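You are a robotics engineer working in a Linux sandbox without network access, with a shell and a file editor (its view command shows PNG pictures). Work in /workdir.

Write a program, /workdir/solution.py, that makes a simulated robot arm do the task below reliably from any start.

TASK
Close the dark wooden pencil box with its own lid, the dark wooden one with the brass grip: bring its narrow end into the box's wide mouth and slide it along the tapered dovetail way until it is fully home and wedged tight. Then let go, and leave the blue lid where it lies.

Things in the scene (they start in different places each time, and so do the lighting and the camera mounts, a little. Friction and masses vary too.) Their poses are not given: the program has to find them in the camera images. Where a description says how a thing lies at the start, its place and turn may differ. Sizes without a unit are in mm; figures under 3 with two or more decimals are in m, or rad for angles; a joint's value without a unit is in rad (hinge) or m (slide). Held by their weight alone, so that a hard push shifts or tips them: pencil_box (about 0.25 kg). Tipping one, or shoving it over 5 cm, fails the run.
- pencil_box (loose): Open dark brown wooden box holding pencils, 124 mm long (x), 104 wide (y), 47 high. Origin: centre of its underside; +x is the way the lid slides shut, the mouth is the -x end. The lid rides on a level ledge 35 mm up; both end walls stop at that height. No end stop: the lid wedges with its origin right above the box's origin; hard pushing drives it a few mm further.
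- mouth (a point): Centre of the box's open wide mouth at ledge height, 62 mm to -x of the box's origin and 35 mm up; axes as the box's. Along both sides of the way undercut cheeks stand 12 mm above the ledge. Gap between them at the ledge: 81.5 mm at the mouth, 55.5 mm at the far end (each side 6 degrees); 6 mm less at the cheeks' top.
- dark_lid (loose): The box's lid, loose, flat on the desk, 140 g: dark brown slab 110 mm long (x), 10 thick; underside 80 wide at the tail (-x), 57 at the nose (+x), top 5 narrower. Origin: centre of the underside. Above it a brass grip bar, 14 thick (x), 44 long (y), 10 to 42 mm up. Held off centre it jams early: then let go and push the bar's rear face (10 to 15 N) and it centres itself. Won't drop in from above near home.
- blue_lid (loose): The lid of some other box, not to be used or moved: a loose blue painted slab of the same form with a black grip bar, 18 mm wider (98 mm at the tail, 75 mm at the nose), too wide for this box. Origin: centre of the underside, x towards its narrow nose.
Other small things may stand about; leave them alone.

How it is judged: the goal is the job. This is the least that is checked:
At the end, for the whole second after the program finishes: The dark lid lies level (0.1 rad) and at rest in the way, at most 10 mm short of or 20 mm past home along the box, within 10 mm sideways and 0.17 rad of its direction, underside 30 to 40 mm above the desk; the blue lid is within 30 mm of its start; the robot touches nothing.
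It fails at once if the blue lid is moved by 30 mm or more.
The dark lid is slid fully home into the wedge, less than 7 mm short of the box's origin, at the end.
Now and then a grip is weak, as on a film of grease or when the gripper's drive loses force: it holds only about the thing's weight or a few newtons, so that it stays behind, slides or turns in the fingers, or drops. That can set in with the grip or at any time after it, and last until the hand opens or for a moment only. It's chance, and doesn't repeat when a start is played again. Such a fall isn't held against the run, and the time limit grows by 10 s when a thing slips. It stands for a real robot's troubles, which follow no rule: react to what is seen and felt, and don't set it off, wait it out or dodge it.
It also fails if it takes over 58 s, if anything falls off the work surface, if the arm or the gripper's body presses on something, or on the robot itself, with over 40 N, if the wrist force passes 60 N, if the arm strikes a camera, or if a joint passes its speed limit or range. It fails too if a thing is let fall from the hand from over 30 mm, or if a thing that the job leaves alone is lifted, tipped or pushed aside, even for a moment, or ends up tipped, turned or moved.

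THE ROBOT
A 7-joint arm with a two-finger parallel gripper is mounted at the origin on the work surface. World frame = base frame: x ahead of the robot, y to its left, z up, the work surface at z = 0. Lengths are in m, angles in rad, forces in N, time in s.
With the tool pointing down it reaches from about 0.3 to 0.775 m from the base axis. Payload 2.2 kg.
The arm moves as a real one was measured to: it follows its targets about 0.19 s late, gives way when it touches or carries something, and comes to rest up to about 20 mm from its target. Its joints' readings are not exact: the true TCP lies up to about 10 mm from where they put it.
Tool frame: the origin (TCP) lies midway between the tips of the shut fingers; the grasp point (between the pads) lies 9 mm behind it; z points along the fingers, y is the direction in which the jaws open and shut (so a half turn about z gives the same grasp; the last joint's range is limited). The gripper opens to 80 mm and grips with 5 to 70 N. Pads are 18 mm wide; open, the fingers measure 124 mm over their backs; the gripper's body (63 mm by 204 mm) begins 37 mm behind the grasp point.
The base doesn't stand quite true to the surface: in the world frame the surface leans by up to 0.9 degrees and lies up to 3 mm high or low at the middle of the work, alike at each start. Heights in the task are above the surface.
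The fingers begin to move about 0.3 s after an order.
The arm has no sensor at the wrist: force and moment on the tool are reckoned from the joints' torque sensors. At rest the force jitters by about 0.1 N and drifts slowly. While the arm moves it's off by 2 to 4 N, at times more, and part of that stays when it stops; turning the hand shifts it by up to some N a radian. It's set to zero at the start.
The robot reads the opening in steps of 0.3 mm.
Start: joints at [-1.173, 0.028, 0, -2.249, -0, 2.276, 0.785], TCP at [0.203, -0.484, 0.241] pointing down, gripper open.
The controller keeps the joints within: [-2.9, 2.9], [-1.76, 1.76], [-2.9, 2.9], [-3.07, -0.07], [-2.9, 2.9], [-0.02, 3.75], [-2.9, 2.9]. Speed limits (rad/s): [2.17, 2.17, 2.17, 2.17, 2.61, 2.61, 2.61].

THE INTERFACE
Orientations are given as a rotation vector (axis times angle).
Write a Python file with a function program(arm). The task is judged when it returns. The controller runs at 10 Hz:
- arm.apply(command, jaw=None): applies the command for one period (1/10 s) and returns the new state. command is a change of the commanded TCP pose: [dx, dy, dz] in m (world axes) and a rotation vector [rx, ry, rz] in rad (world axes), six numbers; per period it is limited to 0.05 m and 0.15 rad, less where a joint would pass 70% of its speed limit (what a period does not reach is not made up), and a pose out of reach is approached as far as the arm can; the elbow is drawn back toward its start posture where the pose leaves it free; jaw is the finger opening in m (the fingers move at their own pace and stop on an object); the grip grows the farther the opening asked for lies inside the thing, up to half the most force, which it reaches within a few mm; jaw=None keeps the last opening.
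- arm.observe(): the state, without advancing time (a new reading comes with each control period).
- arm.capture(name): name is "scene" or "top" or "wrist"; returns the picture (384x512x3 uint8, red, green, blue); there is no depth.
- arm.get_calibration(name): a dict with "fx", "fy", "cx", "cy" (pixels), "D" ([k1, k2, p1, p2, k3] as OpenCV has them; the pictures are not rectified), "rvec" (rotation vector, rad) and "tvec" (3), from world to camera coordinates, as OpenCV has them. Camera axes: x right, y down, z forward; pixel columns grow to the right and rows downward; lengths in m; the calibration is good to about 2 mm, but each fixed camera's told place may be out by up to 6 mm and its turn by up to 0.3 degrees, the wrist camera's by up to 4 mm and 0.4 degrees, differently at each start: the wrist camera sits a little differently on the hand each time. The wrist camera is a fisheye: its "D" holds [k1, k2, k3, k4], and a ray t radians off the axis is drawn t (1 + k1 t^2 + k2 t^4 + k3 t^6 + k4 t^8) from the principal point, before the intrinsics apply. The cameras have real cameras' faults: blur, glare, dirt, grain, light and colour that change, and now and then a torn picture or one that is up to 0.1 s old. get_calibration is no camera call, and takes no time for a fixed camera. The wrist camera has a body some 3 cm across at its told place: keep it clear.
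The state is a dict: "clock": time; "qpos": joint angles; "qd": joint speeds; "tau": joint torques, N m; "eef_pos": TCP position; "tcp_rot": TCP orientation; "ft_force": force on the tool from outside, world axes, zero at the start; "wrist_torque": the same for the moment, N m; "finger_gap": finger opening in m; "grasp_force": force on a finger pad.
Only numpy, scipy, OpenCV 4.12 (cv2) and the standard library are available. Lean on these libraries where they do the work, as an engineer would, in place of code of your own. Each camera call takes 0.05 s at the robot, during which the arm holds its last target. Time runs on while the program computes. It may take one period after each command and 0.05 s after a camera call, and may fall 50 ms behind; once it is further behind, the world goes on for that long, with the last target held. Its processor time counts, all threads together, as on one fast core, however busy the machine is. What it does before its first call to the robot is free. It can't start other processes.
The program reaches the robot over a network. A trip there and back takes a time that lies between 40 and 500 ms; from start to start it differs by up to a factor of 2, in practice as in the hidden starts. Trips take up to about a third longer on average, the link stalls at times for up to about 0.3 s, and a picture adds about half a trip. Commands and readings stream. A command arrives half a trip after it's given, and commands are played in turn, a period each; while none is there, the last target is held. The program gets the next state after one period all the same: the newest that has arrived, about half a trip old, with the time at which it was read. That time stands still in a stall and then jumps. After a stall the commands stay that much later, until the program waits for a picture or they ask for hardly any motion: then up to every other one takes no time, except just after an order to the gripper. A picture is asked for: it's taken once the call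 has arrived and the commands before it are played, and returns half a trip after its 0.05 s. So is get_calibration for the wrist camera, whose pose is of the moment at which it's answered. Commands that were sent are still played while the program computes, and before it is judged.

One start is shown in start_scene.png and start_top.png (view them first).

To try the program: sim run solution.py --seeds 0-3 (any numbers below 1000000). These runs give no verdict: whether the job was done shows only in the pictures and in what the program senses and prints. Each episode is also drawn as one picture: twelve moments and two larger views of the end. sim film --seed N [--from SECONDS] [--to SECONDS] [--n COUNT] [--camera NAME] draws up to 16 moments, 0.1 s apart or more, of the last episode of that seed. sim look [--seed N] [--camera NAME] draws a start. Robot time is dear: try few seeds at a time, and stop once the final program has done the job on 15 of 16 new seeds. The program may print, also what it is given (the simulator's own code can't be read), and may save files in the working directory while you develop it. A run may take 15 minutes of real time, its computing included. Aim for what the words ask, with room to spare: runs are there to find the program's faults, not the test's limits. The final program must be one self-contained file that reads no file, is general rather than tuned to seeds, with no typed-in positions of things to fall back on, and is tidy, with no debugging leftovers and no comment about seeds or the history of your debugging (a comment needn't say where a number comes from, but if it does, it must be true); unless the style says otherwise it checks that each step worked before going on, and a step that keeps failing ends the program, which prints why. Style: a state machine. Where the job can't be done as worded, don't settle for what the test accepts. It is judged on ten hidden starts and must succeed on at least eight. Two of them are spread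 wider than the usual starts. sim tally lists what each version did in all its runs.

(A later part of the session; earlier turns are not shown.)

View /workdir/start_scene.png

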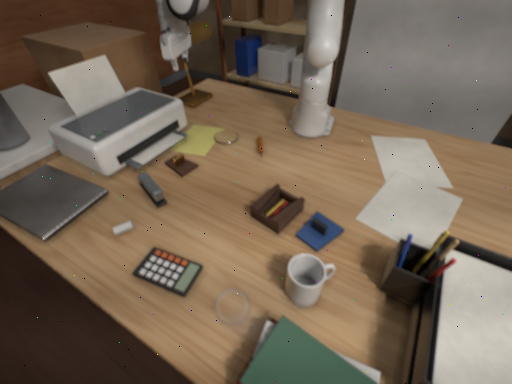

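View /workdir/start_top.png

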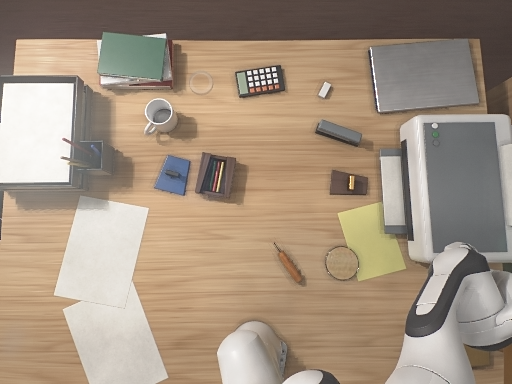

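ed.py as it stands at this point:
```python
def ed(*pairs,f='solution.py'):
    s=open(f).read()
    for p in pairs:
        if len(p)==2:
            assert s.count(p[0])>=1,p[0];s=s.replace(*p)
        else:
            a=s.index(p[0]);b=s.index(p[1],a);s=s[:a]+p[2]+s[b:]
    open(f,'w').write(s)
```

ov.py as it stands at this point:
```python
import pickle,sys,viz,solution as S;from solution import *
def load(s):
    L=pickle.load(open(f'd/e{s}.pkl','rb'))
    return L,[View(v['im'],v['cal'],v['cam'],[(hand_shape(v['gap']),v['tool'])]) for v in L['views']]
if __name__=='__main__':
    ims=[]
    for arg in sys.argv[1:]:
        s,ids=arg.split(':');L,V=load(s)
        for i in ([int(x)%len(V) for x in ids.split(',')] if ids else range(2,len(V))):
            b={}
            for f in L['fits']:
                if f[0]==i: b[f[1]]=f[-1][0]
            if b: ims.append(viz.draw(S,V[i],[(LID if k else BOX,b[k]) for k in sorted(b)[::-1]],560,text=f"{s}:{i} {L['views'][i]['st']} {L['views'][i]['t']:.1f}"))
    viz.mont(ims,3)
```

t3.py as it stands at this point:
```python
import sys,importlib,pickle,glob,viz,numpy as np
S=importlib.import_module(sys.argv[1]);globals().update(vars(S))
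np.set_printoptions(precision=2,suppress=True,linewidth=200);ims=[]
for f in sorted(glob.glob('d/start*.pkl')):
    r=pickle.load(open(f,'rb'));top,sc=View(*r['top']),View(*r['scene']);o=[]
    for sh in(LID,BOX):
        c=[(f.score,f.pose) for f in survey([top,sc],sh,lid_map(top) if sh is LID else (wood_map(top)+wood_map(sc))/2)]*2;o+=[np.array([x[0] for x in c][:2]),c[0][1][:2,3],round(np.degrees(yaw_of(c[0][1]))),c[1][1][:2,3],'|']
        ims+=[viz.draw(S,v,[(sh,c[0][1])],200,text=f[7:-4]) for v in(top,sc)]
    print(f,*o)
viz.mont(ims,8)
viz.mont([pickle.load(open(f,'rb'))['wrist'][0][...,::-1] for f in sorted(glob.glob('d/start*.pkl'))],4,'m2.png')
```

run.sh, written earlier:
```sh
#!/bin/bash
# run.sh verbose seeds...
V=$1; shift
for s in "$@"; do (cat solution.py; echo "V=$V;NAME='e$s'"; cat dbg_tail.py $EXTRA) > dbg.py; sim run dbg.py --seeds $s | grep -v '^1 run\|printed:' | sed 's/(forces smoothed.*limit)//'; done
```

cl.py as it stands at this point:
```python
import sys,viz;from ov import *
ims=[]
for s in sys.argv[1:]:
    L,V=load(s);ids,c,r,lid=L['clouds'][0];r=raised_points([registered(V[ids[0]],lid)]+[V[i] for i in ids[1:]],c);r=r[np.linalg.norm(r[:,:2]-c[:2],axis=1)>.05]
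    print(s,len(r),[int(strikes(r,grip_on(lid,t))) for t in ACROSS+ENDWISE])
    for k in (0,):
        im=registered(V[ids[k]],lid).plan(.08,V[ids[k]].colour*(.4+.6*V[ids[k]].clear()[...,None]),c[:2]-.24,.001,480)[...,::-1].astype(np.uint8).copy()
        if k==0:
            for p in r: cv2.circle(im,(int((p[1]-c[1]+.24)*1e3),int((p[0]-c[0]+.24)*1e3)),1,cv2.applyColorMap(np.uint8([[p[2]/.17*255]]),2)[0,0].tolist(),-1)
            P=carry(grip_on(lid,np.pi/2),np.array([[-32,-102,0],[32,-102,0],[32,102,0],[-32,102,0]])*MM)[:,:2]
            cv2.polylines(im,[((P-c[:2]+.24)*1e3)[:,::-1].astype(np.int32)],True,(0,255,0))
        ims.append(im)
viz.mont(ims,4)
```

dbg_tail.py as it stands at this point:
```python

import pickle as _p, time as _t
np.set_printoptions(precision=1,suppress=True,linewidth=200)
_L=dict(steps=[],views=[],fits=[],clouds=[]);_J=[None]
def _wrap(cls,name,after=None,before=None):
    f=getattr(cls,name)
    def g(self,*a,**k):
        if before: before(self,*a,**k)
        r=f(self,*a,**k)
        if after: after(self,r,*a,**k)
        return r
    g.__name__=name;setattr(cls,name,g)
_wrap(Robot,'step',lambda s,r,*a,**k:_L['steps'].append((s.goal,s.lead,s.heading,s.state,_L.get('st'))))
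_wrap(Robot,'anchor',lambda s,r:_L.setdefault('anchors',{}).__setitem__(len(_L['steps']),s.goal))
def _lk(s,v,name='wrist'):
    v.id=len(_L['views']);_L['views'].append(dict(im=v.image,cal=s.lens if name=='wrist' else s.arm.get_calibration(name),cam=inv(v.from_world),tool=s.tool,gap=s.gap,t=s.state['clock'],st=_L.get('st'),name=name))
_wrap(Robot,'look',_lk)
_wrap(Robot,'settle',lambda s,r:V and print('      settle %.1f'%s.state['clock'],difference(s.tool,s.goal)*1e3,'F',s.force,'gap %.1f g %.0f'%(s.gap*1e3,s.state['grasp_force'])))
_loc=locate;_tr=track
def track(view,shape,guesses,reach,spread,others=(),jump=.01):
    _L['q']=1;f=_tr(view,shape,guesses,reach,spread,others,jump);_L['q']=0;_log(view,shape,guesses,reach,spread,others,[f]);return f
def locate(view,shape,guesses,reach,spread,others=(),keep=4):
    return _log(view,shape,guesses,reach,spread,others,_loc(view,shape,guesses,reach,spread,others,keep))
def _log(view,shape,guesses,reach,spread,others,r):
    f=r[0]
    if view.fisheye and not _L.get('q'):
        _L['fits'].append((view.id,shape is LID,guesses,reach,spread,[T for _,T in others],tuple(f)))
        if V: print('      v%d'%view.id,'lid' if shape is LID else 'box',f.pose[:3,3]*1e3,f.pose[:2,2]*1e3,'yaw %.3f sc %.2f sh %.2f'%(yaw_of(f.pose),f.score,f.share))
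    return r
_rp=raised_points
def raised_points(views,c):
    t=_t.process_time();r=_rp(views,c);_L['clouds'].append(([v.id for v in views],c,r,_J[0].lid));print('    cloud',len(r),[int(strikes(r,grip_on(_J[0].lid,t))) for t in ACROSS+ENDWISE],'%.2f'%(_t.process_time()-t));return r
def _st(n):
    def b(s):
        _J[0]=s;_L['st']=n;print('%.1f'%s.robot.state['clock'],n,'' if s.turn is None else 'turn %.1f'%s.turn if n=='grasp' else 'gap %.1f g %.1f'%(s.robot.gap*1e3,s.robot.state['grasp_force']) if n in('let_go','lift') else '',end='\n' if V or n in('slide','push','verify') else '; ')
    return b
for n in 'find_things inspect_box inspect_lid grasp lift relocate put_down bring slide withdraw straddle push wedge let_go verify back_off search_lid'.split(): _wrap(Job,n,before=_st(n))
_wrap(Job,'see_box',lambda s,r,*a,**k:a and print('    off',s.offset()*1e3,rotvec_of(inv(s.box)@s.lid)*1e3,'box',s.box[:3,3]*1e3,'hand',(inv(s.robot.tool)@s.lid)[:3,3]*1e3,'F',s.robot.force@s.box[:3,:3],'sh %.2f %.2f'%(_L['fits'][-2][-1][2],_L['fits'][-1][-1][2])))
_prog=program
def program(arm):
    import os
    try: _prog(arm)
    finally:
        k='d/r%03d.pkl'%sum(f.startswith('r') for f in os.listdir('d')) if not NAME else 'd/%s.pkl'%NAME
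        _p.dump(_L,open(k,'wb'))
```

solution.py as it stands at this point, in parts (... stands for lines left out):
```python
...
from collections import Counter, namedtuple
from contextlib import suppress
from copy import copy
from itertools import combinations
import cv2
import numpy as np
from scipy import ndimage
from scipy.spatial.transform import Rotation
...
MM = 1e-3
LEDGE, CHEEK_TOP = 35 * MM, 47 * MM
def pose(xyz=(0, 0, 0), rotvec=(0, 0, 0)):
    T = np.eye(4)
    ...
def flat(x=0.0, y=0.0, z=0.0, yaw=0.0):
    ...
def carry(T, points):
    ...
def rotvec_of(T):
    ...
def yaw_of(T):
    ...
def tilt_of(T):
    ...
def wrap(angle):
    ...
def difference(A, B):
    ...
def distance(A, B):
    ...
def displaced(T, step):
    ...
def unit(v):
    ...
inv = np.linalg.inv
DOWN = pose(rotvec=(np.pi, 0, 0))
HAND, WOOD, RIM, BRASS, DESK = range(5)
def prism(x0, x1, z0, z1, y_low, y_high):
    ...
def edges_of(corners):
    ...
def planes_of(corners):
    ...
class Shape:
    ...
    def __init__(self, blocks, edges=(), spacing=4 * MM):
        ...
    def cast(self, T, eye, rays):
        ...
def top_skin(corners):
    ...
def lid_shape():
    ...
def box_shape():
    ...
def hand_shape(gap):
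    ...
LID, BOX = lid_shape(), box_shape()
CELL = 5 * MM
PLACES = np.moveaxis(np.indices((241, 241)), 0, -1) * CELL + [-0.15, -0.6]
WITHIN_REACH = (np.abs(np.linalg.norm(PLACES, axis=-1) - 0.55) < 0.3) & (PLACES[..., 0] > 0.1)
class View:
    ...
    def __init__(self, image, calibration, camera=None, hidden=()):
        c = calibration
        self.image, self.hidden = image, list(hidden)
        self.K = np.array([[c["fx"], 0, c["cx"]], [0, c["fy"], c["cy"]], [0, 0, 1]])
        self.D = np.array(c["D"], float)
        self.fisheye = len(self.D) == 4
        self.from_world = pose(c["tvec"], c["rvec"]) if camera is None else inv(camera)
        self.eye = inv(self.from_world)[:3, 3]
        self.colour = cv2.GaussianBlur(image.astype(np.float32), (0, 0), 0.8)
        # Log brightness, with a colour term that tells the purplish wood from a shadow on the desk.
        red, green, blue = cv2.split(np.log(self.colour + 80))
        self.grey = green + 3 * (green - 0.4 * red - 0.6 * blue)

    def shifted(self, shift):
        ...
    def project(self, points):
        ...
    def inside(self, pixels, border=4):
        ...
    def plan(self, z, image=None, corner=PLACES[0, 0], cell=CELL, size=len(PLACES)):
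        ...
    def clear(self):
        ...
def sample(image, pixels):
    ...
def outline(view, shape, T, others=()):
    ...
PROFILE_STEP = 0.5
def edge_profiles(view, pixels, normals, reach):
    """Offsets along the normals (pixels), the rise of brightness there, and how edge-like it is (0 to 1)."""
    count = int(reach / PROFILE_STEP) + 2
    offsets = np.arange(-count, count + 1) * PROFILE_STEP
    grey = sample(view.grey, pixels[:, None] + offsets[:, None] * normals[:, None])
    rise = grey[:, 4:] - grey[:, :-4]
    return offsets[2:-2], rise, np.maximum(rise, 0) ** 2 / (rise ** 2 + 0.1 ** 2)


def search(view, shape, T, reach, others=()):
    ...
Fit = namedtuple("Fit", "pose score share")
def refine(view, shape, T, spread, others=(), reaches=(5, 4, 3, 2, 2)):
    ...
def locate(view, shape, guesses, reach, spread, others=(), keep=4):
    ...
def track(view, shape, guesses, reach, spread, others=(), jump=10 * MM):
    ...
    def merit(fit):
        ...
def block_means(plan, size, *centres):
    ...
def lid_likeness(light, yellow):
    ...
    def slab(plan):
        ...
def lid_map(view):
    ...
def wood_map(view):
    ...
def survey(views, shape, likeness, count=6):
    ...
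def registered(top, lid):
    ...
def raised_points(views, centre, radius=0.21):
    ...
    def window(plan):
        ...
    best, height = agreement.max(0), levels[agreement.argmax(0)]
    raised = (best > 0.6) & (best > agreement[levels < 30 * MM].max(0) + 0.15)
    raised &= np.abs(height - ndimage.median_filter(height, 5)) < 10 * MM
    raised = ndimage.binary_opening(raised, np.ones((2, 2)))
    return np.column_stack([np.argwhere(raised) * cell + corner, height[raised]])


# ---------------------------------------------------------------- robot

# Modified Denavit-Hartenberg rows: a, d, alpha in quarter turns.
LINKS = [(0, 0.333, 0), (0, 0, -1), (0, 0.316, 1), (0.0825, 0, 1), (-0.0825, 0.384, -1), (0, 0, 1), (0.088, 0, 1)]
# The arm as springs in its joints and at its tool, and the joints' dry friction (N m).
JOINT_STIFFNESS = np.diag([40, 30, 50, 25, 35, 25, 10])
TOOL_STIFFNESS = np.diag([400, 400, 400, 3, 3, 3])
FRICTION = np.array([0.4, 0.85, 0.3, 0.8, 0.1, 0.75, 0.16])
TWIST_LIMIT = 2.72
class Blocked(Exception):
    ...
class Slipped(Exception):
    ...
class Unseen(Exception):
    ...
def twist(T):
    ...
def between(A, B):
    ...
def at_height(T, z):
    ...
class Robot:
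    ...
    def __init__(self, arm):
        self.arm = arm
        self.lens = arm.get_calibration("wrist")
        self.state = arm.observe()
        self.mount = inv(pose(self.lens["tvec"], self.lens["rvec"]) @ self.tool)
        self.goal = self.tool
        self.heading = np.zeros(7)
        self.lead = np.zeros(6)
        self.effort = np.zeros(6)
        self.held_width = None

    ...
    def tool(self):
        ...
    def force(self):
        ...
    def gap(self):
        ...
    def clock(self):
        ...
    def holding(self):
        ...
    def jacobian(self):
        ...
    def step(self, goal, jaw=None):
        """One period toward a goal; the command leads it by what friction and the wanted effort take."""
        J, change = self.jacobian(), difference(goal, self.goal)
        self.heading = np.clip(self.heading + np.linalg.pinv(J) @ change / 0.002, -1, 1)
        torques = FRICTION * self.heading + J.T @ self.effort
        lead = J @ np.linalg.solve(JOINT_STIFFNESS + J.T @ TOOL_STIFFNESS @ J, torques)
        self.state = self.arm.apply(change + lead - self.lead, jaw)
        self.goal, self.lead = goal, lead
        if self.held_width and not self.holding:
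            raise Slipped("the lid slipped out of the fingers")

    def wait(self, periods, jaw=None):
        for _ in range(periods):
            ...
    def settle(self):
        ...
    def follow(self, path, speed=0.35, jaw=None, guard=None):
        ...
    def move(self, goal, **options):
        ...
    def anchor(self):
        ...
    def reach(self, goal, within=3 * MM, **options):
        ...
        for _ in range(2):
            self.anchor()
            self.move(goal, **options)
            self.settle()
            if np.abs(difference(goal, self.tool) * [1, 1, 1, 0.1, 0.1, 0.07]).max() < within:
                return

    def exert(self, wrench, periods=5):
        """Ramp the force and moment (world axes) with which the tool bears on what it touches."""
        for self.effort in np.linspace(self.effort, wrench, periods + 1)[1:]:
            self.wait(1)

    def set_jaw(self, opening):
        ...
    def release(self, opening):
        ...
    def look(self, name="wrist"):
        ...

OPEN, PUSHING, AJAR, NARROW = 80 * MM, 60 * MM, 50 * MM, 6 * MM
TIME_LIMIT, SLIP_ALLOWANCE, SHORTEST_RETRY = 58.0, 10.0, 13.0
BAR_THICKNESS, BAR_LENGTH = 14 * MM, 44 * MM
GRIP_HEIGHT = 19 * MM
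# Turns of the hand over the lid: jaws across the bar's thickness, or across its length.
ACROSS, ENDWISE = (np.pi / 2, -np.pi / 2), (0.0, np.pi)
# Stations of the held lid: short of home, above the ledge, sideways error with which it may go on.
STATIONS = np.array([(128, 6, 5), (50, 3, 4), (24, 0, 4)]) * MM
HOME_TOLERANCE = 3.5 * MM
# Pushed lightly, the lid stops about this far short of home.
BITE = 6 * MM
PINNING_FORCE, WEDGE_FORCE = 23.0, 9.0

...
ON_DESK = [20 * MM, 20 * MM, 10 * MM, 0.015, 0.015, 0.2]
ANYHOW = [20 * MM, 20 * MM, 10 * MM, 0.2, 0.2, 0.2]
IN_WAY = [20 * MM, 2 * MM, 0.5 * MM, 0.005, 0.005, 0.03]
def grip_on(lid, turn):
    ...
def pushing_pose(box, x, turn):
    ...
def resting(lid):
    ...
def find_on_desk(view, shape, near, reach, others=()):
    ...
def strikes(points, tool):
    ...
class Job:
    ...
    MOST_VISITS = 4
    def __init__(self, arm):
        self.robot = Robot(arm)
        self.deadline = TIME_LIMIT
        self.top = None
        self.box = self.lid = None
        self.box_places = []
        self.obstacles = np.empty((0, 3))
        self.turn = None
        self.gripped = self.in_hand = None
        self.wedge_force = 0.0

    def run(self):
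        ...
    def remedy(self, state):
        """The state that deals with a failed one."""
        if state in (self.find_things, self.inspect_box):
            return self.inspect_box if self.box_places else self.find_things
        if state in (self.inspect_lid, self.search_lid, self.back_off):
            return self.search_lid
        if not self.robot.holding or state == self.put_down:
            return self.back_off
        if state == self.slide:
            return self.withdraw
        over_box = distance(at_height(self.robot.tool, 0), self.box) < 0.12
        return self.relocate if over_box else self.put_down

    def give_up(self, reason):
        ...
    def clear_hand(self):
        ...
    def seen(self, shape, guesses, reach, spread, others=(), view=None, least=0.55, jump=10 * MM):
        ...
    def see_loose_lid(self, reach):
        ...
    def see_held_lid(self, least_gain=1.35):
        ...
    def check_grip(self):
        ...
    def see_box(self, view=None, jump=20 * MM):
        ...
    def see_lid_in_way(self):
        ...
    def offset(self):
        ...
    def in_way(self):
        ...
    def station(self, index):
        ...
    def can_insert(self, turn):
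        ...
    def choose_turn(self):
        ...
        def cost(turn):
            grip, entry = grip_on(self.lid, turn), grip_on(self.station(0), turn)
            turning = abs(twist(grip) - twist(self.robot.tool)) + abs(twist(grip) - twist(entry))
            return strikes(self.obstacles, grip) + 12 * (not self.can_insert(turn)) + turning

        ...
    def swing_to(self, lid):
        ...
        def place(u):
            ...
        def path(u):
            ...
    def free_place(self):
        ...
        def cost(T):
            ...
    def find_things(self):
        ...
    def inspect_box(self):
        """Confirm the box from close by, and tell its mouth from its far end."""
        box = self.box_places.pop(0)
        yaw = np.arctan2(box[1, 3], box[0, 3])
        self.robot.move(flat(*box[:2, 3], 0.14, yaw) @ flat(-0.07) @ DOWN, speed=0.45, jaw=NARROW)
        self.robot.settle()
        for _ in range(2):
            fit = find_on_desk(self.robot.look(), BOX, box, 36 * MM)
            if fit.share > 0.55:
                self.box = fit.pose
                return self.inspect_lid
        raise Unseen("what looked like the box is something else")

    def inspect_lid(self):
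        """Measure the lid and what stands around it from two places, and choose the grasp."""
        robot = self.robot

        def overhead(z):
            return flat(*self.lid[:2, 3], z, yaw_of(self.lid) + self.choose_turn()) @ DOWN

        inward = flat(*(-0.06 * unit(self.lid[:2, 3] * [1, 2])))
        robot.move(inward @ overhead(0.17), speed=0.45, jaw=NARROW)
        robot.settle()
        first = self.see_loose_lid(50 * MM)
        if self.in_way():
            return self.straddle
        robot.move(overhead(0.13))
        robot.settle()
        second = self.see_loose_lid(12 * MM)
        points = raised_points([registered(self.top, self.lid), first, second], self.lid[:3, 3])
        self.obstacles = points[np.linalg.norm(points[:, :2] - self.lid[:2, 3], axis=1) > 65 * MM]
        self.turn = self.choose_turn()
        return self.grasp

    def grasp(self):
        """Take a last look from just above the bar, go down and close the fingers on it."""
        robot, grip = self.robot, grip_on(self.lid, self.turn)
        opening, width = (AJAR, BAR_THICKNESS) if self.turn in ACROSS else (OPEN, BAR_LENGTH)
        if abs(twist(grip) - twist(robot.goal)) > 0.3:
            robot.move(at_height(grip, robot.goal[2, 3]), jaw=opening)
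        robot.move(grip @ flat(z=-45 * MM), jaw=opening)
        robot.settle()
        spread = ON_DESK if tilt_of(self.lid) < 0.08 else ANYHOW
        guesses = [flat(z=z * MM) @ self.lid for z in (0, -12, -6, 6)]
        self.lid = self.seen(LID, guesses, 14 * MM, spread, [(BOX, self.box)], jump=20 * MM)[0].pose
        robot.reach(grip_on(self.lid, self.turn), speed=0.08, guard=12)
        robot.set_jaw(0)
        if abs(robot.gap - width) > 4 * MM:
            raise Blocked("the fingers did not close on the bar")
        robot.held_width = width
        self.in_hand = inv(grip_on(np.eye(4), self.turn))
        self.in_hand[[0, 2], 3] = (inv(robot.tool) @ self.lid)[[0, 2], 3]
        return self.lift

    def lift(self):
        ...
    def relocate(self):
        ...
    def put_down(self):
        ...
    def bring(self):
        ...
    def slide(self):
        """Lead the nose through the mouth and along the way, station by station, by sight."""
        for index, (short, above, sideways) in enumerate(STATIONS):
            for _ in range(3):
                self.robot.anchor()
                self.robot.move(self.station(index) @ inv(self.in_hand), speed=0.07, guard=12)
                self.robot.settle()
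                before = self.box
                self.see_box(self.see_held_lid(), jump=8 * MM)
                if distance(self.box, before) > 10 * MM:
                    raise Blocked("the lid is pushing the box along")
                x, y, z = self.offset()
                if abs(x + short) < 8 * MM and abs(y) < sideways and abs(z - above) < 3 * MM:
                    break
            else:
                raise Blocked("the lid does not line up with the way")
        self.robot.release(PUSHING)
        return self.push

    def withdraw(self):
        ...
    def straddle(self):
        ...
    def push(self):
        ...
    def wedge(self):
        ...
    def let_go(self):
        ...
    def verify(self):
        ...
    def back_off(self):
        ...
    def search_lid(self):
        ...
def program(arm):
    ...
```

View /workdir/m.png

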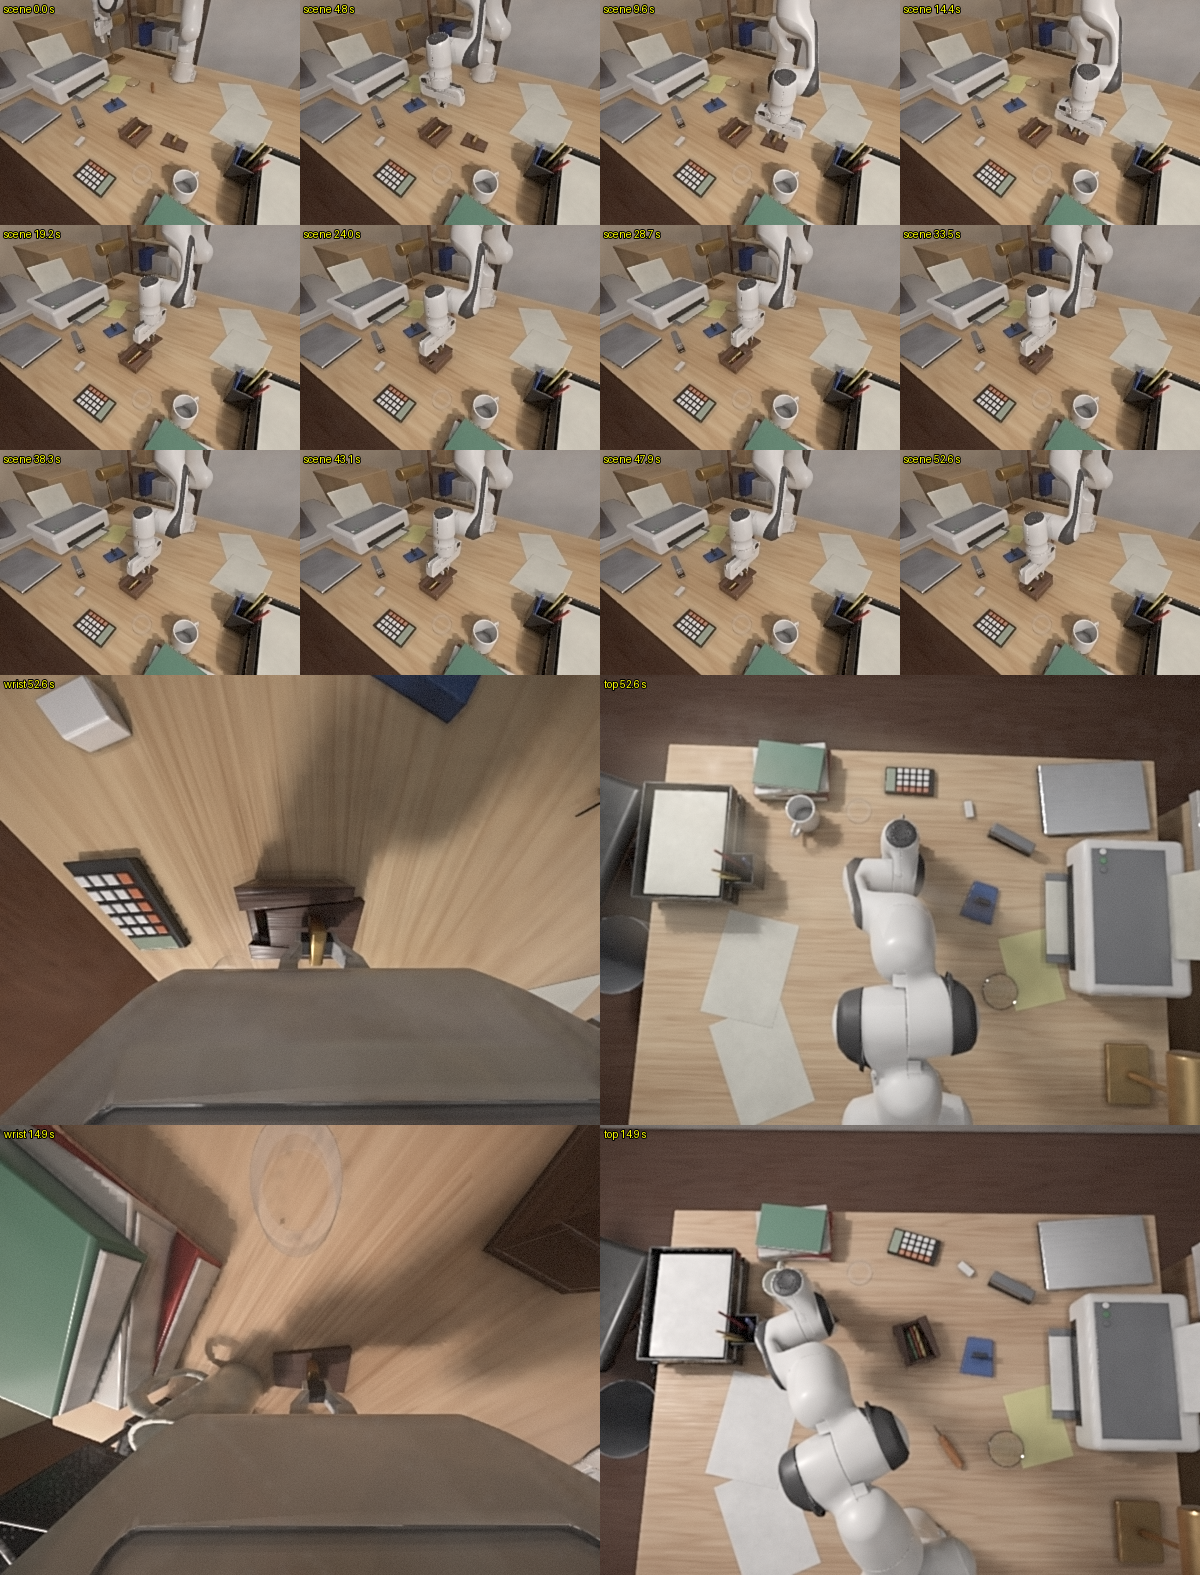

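```bash
cd /workdir; cp solution.py v2.py; python3 - <<'E'
from ed import ed
ed(('green + 3 * (green - 0.4 * red - 0.6 * blue)','PAR[0] * red + PAR[1] * green + PAR[2] * blue'),('MM = 1e-3\n','MM = 1e-3\nPAR = [0.7, 2.3, -2, 1.5]\n'),
('''    grey = sample(view.grey, pixels[:, None] + offsets[:, None] * normals[:, None])
''','''    lines, along = pixels[:, None] + offsets[:, None] * normals[:, None], normals[:, None, ::-1] * [1, -1]
    grey = np.mean([sample(view.grey, lines + k * along) for k in (-PAR[3], 0, PAR[3])], 0)
'''),
('# ---------------------------------------------------------------- robot','''def filled_out(points, top):
    """The points, and the whole top of each small free-standing thing on which some of them lie.

    Stereo finds little more than the far rim of a plain thing like a mug.
    """
    red, green, blue = cv2.split(np.log(cv2.blur(top.colour, (3, 3)) + 10))
    yellow = (red + green) / 2 - blue
    palest, desk = np.percentile(top.plan(0, yellow)[WITHIN_REACH], [12, 60])
    foreign = np.float32(yellow < (palest + desk) / 2)
    labels, count = ndimage.label(ndimage.binary_opening(ndimage.binary_fill_holes(foreign), iterations=5))
    points, found = points, [points]
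    high = points[points[:, 2] > 65 * MM]
    if len(high):
        owners = ndimage.map_coordinates(ndimage.maximum_filter(labels, 7), top.project(high)[0].T[::-1], order=0)
        for label in range(1, count + 1):
            thing, heights = np.float32(labels == label), high[owners == label, 2]
            if len(heights) >= 12 and top.plan(0, thing).sum() * CELL ** 2 < 0.02:
                z = np.median(heights)
                footprint = PLACES[top.plan(0, thing) * top.plan(z, thing) > 0.5]
                found.append(np.insert(footprint, 2, z, axis=1))
    return np.vstack(found)


# ---------------------------------------------------------------- robot'''),
('points, found = points, [points]\n    high =','found, high = [points],'),
)
ed(("for i in ids[1:]],c);","for i in ids[1:]],c);r=filled_out(r,registered(V[ids[0]],lid));"),f='cl.py')
E
cat > t8.py <<'E'
import sys;from ov import *
S.PAR[:]=eval(sys.argv[1]);rows=[];zs=[];hs=[];amb=[];sh=[]
for s in (1,2,3,5,6,9,11,14,49,58,1001,1004,2000,2003,2006):
    L,V=load(s);done=set();bz=[];hz=[];lz=[];m=[];a=[]
    for i,isl,g,re,sp,ot,(T,sc,_) in L['fits']:
        st=L['views'][i]['st']
        if (i,isl) in done or st not in('inspect_lid','grasp','lift','bring','slide'): continue
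        done.add((i,isl));shp=LID if isl else BOX;ot=[(BOX if isl else LID,o) for o in ot]
        f=find_on_desk(V[i],LID,T,.02,ot) if st=='inspect_lid' else track(V[i],shp,g,re,sp,ot);m.append(f.share)
        if not isl:
            bz.append(f.pose[2,3]*1e3);a.append(max([x.score for x in locate(V[i],BOX,g,re,sp,ot,keep=6) if distance(x.pose,f.pose)>.004]+[0])/f.score)
        elif st in('inspect_lid','grasp'): lz.append(f.pose[2,3]*1e3)
        else: hz.append((inv(L['views'][i]['tool'])@f.pose)[2,3]*1e3)
    rows.append((np.ptp(lz[:3]),np.std(bz or [0]),np.std(hz[-5:-1] or [0]),min(m),max(a+[0])))
    if s in(58,1004,2000,2006): sh.append('%d: %s'%(s,np.round(rows[-1],2)))
print(S.PAR,np.mean(rows,0).round(2),*sh)
E
for p in "[-1.2,4,-1.8,0]" "[-1.2,4,-1.8,1.5]" "[.7,2.3,-2,1.5]" "[0,2.5,-1.5,1.5]"; do python3 t8.py $p & done; wait; for p in "[.6,1.6,-1,1.5]" "[.2,3.3,-2.3,1.5]" "[.6,.8,0,1.5]"; do python3 t8.py $p & done; python3 cl.py 22 58 2003 2006 1004 14 6 9 11 1001 3 1; wait
```

View /workdir/m.png

```text
[-1.2, 4, -1.8, 1.5] [4.44 0.35 0.5  0.69 0.63] 58: [15.05  0.78  0.04  0.59  1.  ] 1004: [4.92 0.84 0.52 0.49 1.19] 2000: [2.08 0.   0.   0.44 0.  ] 2006: [2.25 0.45 0.62 0.55 1.02]
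[0.7, 2.3, -2, 1.5] [4.51 0.45 0.38 0.71 0.62] 58: [14.28  1.    0.1   0.59  0.92] 1004: [6.7  0.3  0.39 0.45 1.24] 2000: [1.02 0.   0.   0.64 0.  ] 2006: [4.17 1.83 0.32 0.53 1.08]
[-1.2, 4, -1.8, 0] [4.17 0.37 0.51 0.7  0.64] 58: [15.09  0.67  0.05  0.61  1.02] 1004: [5.25 0.97 0.44 0.41 1.19] 2000: [2.49 0.   0.   0.45 0.  ] 2006: [1.19 0.83 0.55 0.57 1.07]
[0, 2.5, -1.5, 1.5] [4.72 0.37 0.38 0.71 0.62] 58: [14.98  0.99  0.12  0.64  0.96] 1004: [6.82 0.7  0.48 0.5  1.12] 2000: [1.92 0.   0.   0.6  0.  ] 2006: [1.01 0.52 0.4  0.56 1.09]
[0.6, 1.6, -1, 1.5] [6.15 0.39 0.42 0.7  0.62] 58: [15.35  0.93  0.16  0.62  0.95] 1004: [9.84 0.61 0.56 0.46 1.07] 2000: [3.06 0.   0.   0.59 0.  ] 2006: [8.76 0.37 0.4  0.57 1.05]
[0.6, 0.8, 0, 1.5] [6.74 0.5  0.53 0.68 0.63] 58: [16.43  0.8   0.19  0.64  1.04] 1004: [11.56  1.12  0.61  0.4   0.94] 2000: [4.66 0.   0.   0.57 0.  ] 2006: [13.42  0.6   0.48  0.5   1.  ]
[0.2, 3.3, -2.3, 1.5] [4.61 0.39 0.37 0.71 0.64] 58: [14.5   0.92  0.12  0.62  0.95] 1004: [5.91 0.73 0.46 0.48 1.23] 2000: [0.67 0.   0.   0.61 0.  ] 2006: [1.94 0.8  0.35 0.63 1.08]
22 2096 [19, 0, 142, 142]
58 1530 [53, 53, 0, 0]
2003 1449 [10, 10, 0, 0]
2006 897 [0, 0, 0, 0]
1004 439 [5, 5, 0, 0]
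14 1392 [35, 0, 52, 52]
6 1218 [0, 0, 0, 0]
9 260 [0, 0, 0, 0]
11 221 [0, 0, 0, 0]
1001 1619 [40, 40, 7, 0]
3 2098 [0, 0, 0, 0]
1 1541 [0, 0, 0, 0]
```

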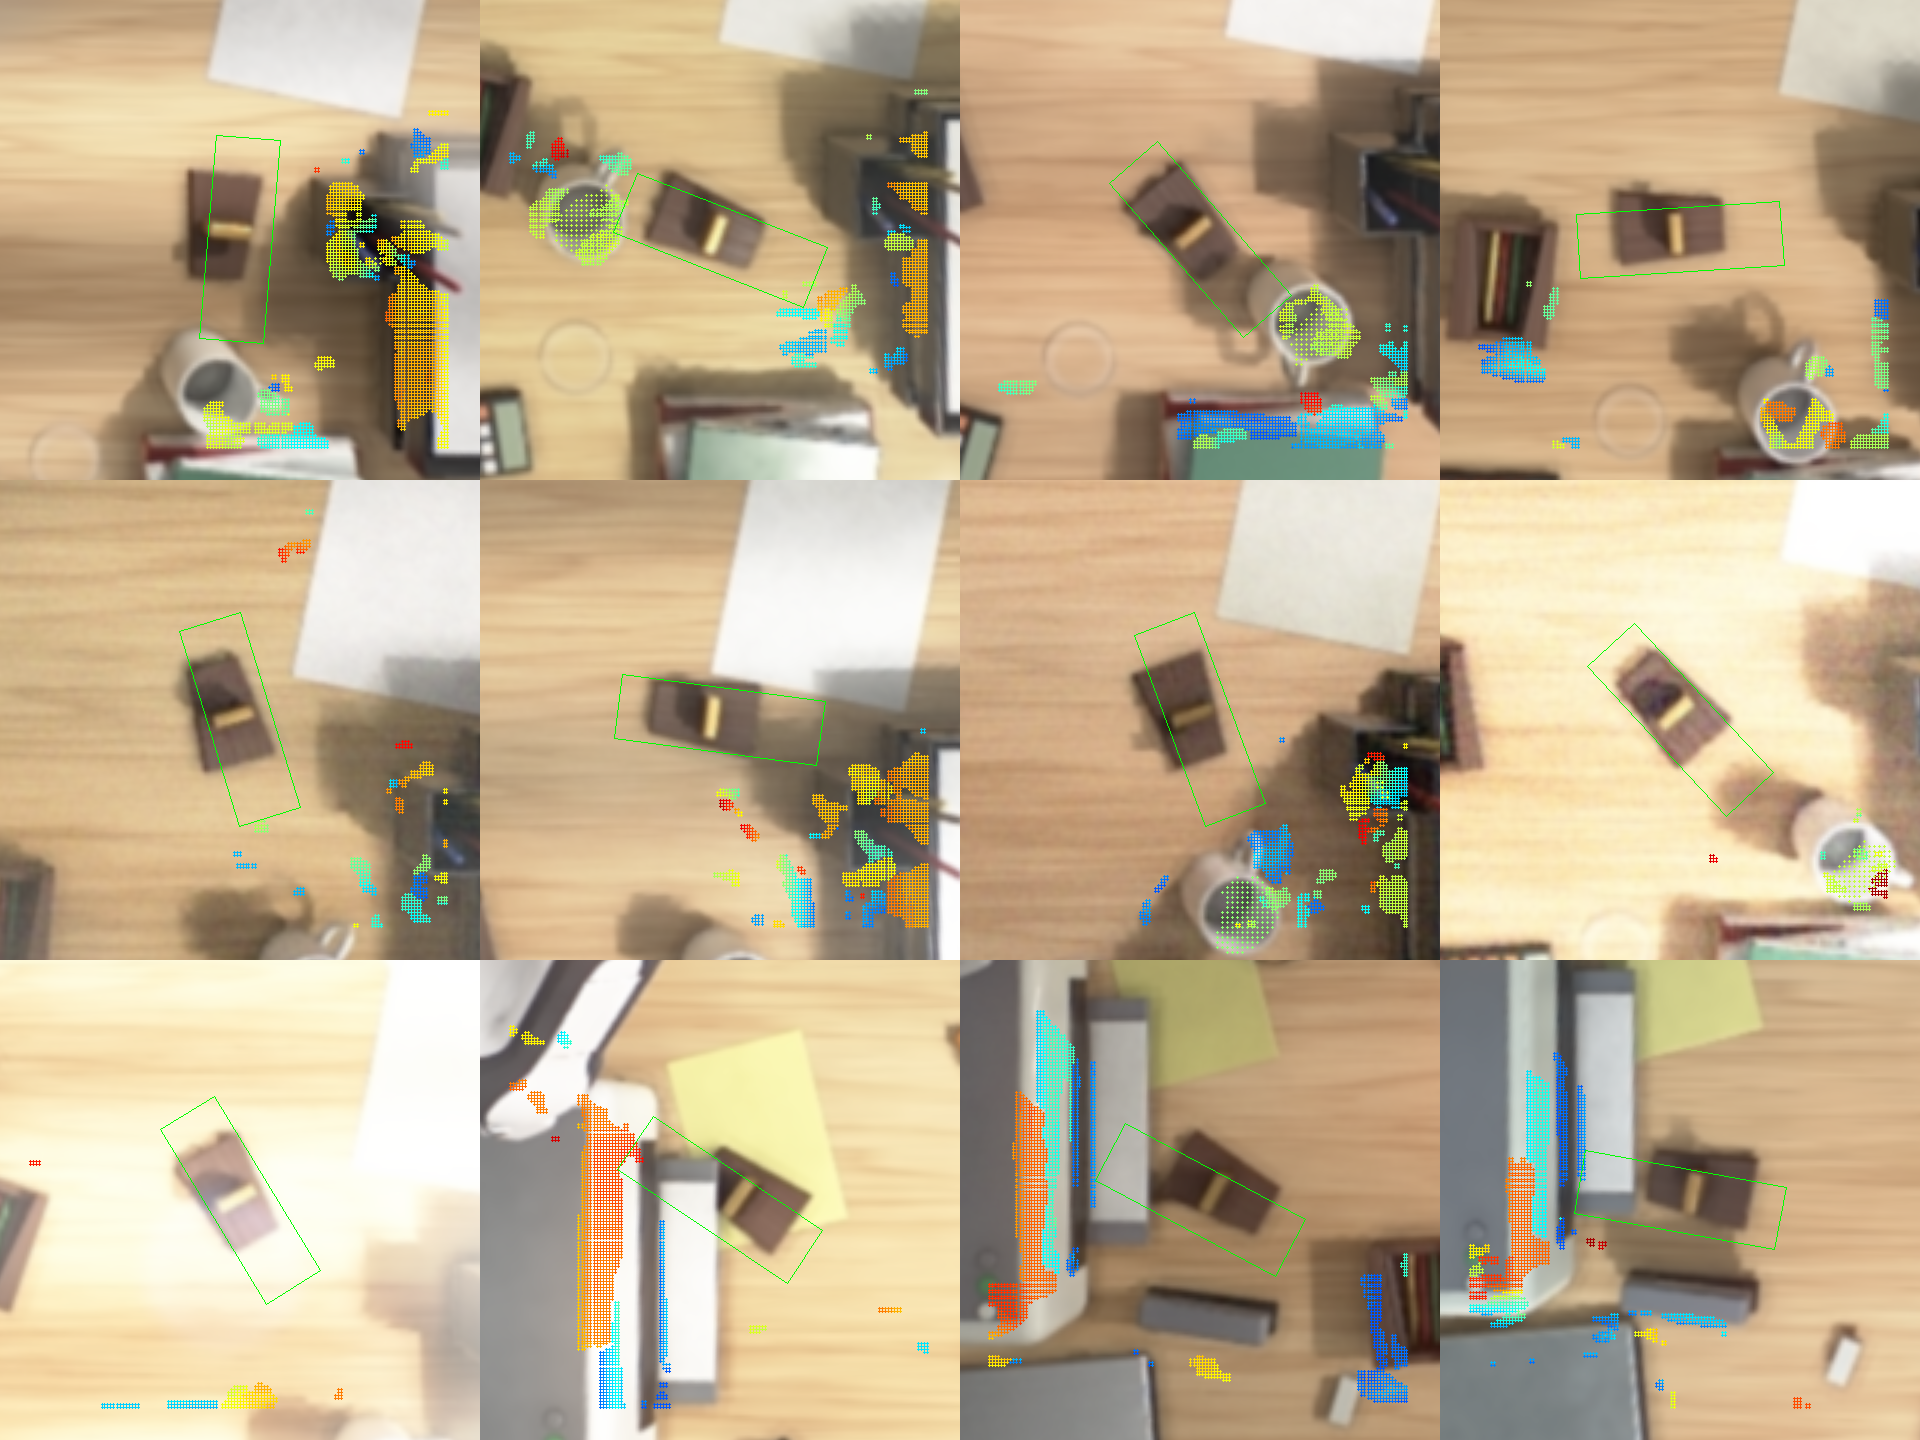

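```bash
cd /workdir; python3 - <<'E'
from ed import ed
ed(('PAR[0] * red + PAR[1] * green + PAR[2] * blue','green + 0.2 * red + 2.3 * (green - blue)'),('PAR = [0.7, 2.3, -2, 1.5]\n',''),('(-PAR[3], 0, PAR[3])','(-1.5, 0, 1.5)'),
('    foreign = np.float32','# ---------------------------------------------------------------- robot','''    foreign = ndimage.binary_fill_holes(yellow < (palest + desk) / 2)
    # Things that merely touch in the picture are told apart by their cores.
    core = cv2.getStructuringElement(cv2.MORPH_ELLIPSE, (21, 21))
    cores, count = ndimage.label(cv2.erode(np.uint8(foreign), core))
    found, high = [points], points[points[:, 2] > 65 * MM]
    if len(high):
        pixels = top.project(high)[0][None]
        for label in range(1, count + 1):
            thing = cv2.dilate(np.float32(cores == label), core)
            heights = high[sample(thing, pixels)[0] > 0, 2]
            if len(heights) >= 10:
                z = np.median(heights)
                roof = top.plan(z, thing) > 0.5
                if roof.sum() * CELL ** 2 < 0.015:
                    found.append(np.insert(PLACES[ndimage.binary_dilation(roof, iterations=2)], 2, z, axis=1))
    return np.vstack(found)


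'''),
('''        points = raised_points([registered(self.top, self.lid), first, second], self.lid[:3, 3])
''','''        top = registered(self.top, self.lid)
        points = filled_out(raised_points([top, first, second], self.lid[:3, 3]), top)
'''),
('    def exert(','''    def descend(self, goal):
        """Go down to a pose, giving up at a light touch from below; then trim what is left of the error."""
        self.anchor()
        self.most_lift = self.force[2] + 4.5
        try:
            self.reach(goal, speed=0.06)
        finally:
            self.most_lift = np.inf

    def exert('''),
('''        self.effort = np.zeros(6)
''','''        self.effort = np.zeros(6)
        self.most_lift = np.inf
'''),
('''out of the fingers")
''','''out of the fingers")
        if self.force[2] > self.most_lift:
            raise Blocked("the hand came down on something")
'''),
('        self.lid = self.seen(LID, guesses, 14 * MM','        robot.set_jaw(0)','''        # In glare the measurement from higher up has to do.
        with suppress(Unseen):
            self.lid = self.seen(LID, guesses, 14 * MM, spread, [(BOX, self.box)], jump=20 * MM)[0].pose
        try:
            robot.descend(grip_on(self.lid, self.turn))
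        except Blocked:
            self.bumps.append(grip)
            raise
'''),
('''        self.turn = None
''','''        self.bumps = []
        self.turn = None
'''),
('''            return strikes(self.obstacles, grip) + 12''','''            bumps = sum(distance(grip, T) < 0.02 and abs(grip[:3, 1] @ T[:3, 1]) > 0.9 for T in self.bumps)
            return strikes(self.obstacles, grip) + 30 * bumps + 12'''),
('# Stations of the held','HOME_TOL','''# Stations of the held lid: short of home, above the ledge, and the error in height with which it may go on.
STATIONS = np.array([(128, 6, 3), (50, 3, 4.5), (24, 0, 6.5)]) * MM
'''),
('(short, above, sideways)','(short, above, leeway)'),('abs(y) < sideways and abs(z - above) < 3 * MM','abs(y) < 5 * MM and abs(z - above) < leeway'),
)
ed(('''_rp=raised_points
def raised_points(views,c):
    t=_t.process_time();r=_rp(views,c);_L['clouds'].append(([v.id for v in views],c,r,_J[0].lid));print''','''_rp=raised_points;_fo=filled_out
def raised_points(views,c):
    r=_rp(views,c);_L['clouds'].append(([v.id for v in views],c,r,_J[0].lid));return r
def filled_out(p,top):
    t=_t.process_time();r=_fo(p,top);print'''),f='dbg_tail.py')
E
python3 cl.py 22 58 2003 2006 1004 14 6 9 11 1001 3 1 2 5 7 8 10 12 13 49 2000 | xargs -d'\n' ; python3 t3.py solution | cut -c1-100; ./run.sh 0 2000 2003 2006 | cut -c1-230
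```

```text
22 2416 [34, 15, 142, 142] 58 1694 [69, 69, 0, 0] 2003 1693 [75, 75, 27, 0] 2006 893 [0, 0, 0, 0] 1004 444 [5, 5, 0, 0] 14 1398 [35, 0, 52, 52] 6 1392 [0, 0, 0, 0] 9 487 [0, 0, 0, 0] 11 223 [0, 0, 0, 0] 1001 1622 [40, 40, 7, 0] 3 2095 [0, 0, 0, 0] 1 1534 [0, 0, 0, 0] 2 88 [0, 0, 0, 0] 5 250 [0, 0, 0, 0] 7 236 [0, 0, 0, 0] 8 1008 [0, 0, 0, 0] 10 1791 [0, 0, 0, 0] 12 1082 [0, 0, 0, 0] 13 2093 [0, 0, 8, 8] 49 1710 [78, 78, 0, 0] 2000 1075 [0, 0, 0, 0]
d/start14.pkl [1.84 1.02] [0.44 0.31] -98 [0.74 0.05] | [1.79 0.95] [0.7  0.04] 14 [0.47 0.31] |
d/start19.pkl [2.15 0.95] [0.47 0.31] -10 [0.69 0.16] | [1.8 1. ] [0.69 0.15] -18 [0.82 0.  ] |
d/start20.pkl [1.78 0.92] [0.51 0.26] 135 [0.51 0.05] | [1.84 0.86] [0.52 0.05] 1 [0.54 0.27] |
d/start27.pkl [1.88 0.84] [ 0.37 -0.23] -102 [0.54 0.52] | [1.81 0.9 ] [ 0.64 -0.15] -7 [ 0.39 -0.21
d/start28.pkl [1.95 1.09] [ 0.44 -0.3 ] 13 [ 0.66 -0.02] | [1.92 0.84] [ 0.67 -0.03] -18 [ 0.43 -0.2
d/start33.pkl [1.97 1.05] [ 0.46 -0.19] 83 [0.68 0.08] | [1.85 0.84] [0.69 0.07] -10 [ 0.48 -0.19] |
d/start36.pkl [1.91 0.93] [ 0.56 -0.31] -7 [ 0.49 -0.1 ] | [2.02 0.89] [ 0.52 -0.1 ] -4 [ 0.55 -0.27
d/start38.pkl [2.04 0.84] [0.41 0.23] 155 [0.54 0.53] | [1.64 0.95] [ 0.69 -0.04] 5 [0.4  0.19] |
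d/start39.pkl [2.06 1.06] [0.37 0.28] 159 [0.64 0.06] | [1.99 0.91] [0.6  0.07] -8 [0.38 0.3 ] |
d/start4.pkl [1.72 0.95] [ 0.6  -0.24] 45 [ 0.62 -0.06] | [1.88 0.86] [ 0.62 -0.07] -17 [ 0.61 -0.25
d/start43.pkl [1.69 0.84] [ 0.46 -0.23] -152 [ 0.55 -0.07] | [1.86 0.85] [ 0.58 -0.06] 13 [ 0.44 -0.
d/start48.pkl [1.81 0.96] [0.44 0.35] 159 [ 0.67 -0.02] | [1.88 0.91] [ 0.7  -0.01] 7 [0.45 0.37] |
d/start49.pkl [1.55 0.99] [ 0.51 -0.36] -99 [ 0.53 -0.07] | [2.11 0.89] [ 0.53 -0.08] -13 [ 0.81 -0.
d/start53.pkl [1.69 1.11] [0.5  0.14] 117 [0.65 0.02] | [1.53 0.92] [0.61 0.02] 17 [0.53 0.14] |
d/start58.pkl [1.81 0.96] [0.6 0.3] 68 [0.53 0.05] | [1.92 0.99] [0.49 0.05] -11 [0.62 0.28] |
d/start62.pkl [1.68 0.77] [0.58 0.32] 66 [ 0.5  -0.07] | [1.91 0.95] [ 0.51 -0.05] -8 [0.6 0.3] |
d/start64.pkl [1.7 0.9] [0.61 0.2 ] -96 [ 0.36 -0.44] | [1.83 1.  ] [ 0.71 -0.08] -7 [0.62 0.2 ] |
d/start68.pkl [1.92 0.96] [ 0.55 -0.33] 2 [0.53 0.53] | [1.58 0.91] [0.62 0.05] 5 [ 0.53 -0.35] |
d/start69.pkl [1.77 1.05] [ 0.43 -0.23] 13 [0.64 0.08] | [1.73 0.89] [0.61 0.08] 10 [ 0.82 -0.03] |
d/start71.pkl [1.76 1.  ] [0.37 0.28] 32 [0.74 0.1 ] | [1.99 0.79] [0.7 0.1] 5 [0.38 0.25] |
seed 2000: ran (33.69 s, 2.55 s of it while the program computed)
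  peaks : {'wrist_N': 26.63, 'joint_speed': 0.5}
    0.0 find_things ; 0.3 inspect_box ; 4.4 inspect_lid ;     cloud 1483 [0, 0, 0, 0] 0.04
    8.3 grasp turn 1.6; 12.2 lift gap 13.9 g 35.0; 13.7 bring ;     off [-131.5   -2.3   13.3] [  2.1  43.4 -20.1] box [605.3  27.7   4. ] hand [-3.1 -0.  22.3] F [ 3.3 -0.3 -1.3] sh 0.93 0.95
    17.9 slide 
        off [-128.3   -0.4    6.8] [ 0.2 -4.2 -7.2] box [605.   28.4   3.9] hand [-3.1 -0.  22.3] F [ 2.9  0.1 -1.1] sh 0.93 0.98
        off [-49.2   0.2   1.8] [-11.    2.7  33.1] box [604.8  26.7   4.3] hand [-3.1 -0.  22.3] F [ 2.5  0.  -0.7] sh 0.90 0.93
        off [-24.4   0.4   1. ] [  9.5  -0.1 -15.3] box [605.3  25.5   3.6] hand [-3.1  0.  22.3] F [ 3.  -0.3 -0.6] sh 0.91 0.95
    23.5 push 
        off [-24.3   1.4  -0.3] [-1.3 -1.   0.9] box [605.3  25.4   3.6] hand [-2.4 -1.1 24.4] F [ 3.6 -0.2 -0. ] sh 0.79 0.92
        off [-7.6  1.5 -0.4] [ 0.5 -6.8  2.9] box [606.1  23.4   3.3] hand [ 20.2 -23.4  25.7] F [ 1.5 -1.4  0.7] sh 0.79 0.97
    26.8 wedge ; 29.6 let_go gap 49.5 g 20.4; 32.1 verify 
        off [-2.   1.6  0.2] [0.1 1.  5.1] box [608.9  18.6   2.9] hand [ 16.2 -12.8  86.9] F [ 2.5 -0.3  0.7] sh 0.74 0.88
    Done: the lid is wedged with 17 N, -2.0 mm from home.
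seed 2000 drawn, picture: /workdir/pics/film_66_2000.png
seed 2003: ran (51.01 s, 3.1 s of it while the program computed)
  peaks : {'wrist_N': 30.22, 'joint_speed': 0.53}
    0.0 find_things ; 0.3 inspect_box ; 4.5 inspect_lid ;     cloud 1819 [76, 76, 26, 0] 0.04
    8.9 grasp turn 3.1; 18.4 lift gap 43.9 g 34.9; 20.2 relocate ; 23.4 put_down ; 27.1 grasp turn 1.6; 32.5 lift gap 13.9 g 34.7; 33.9 bring ;     off [-137.1    2.     9.1] [  1.3   7.5 -16.6] box [538.5 -10.4  -3.3] hand [ 0.7 
    35.7 slide 
        off [-130.2   -0.6    6.9] [-1.7  1.2 -4.7] box [539.2 -10.6  -3.7] hand [ 0.7  0.  19.2] F [ 3.1 -3.1 -0.5] sh 0.91 0.84
        off [-49.    1.3   2.4] [ 0.3 -2.9 29.2] box [541.  -11.3  -3.9] hand [ 0.7  0.  19.2] F [ 5.5 -2.6 -2.8] sh 0.90 0.89
        off [-21.6   0.8   0.6] [-1.3 -1.3 -5.5] box [539.3 -12.5  -2.2] hand [ 0.7  0.  19.2] F [ 3.  -2.8 -0. ] sh 0.94 0.97
    41.3 push 
        off [-22.5  -0.1  -0.2] [-0.8 -1.8 -8.5] box [539.3 -12.4  -2.1] hand [ 0.1 -0.9 19.7] F [ 3.3 -3.  -0.6] sh 0.69 0.99
        off [-5.5  1.  -0.2] [-0.2 -1.9 -8.3] box [538.7 -14.3  -1.7] hand [ 19.8 -23.8  24.8] F [ 3.1 -5.7 -2.1] sh 0.82 1.00
    44.1 wedge ; 46.9 let_go gap 50.6 g 23.0; 49.4 verify 
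        off [ 0.   1.6 -0. ] [ 0.4 -0.2  1.3] box [542.3 -19.   -2.5] hand [ 16.6 -13.6  87.6] F [ 4.  -4.9  0.1] sh 1.00 0.99
    Done: the lid is wedged with 21 N, +0.0 mm from home.
seed 2003 drawn, picture: /workdir/pics/film_67_2003.png
seed 2006: ran (32.15 s, 2.68 s of it while the program computed)
  peaks : {'wrist_N': 28.33, 'joint_speed': 0.37}
    0.0 find_things ; 0.3 inspect_box ; 4.6 inspect_lid ;     cloud 1051 [0, 0, 0, 0] 0.03
    8.4 grasp turn -1.6; 12.2 lift gap 13.9 g 35.0; 13.7 bring ;     off [-137.8    0.3   12.4] [-27.3  25.9  21.1] box [607.4  25.    2.9] hand [-2.9 -0.6 21.5] F [ 1.6 -2.  -1.1] sh 0.88 0.63
    16.7 slide 
        off [-129.3    1.7    6. ] [ -3.2  -0.2 -20.6] box [608.6  24.9   3. ] hand [-2.9 -0.6 21.5] F [ 0.8  0.  -0.2] sh 0.65 0.66
        off [-48.7   1.5   4. ] [11.2 -1.9 16. ] box [608.5  23.7   1.5] hand [-2.9 -0.6 21.5] F [ 1.1 -0.9 -2.3] sh 0.84 0.56
        off [-24.3   1.4   2. ] [-4.  -2.4 -5.2] box [608.7  23.1   1.7] hand [-2.9 -0.6 21.5] F [ 1.4 -2.4 -0.1] sh 0.88 0.51
    22.5 push 
        off [-24.   -2.1   0. ] [ 0.9 -2.6 -3.2] box [608.4  23.7   1.7] hand [-0.2  0.  23.6] F [ 1.9 -2.  -0.6] sh 0.85 0.54
        off [-5.  -0.7  0. ] [-0.3 -1.3 -2.5] box [607.   20.7   2.2] hand [23.6 23.6 25. ] F [-0.6 -1.   1.9] sh 0.72 0.78
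    25.4 wedge ; 28.0 let_go gap 51.6 g 20.6; 30.5 verify 
        off [-0.9  0.2 -0. ] [-0.  -1.2  1.3] box [611.3  20.2   2.3] hand [20.3 13.8 85.9] F [ 0.3 -1.9 -0.3] sh 0.81 0.88
    Done: the lid is wedged with 16 N, -0.9 mm from home.
seed 2006 drawn, picture: /workdir/pics/film_68_2006.png
```

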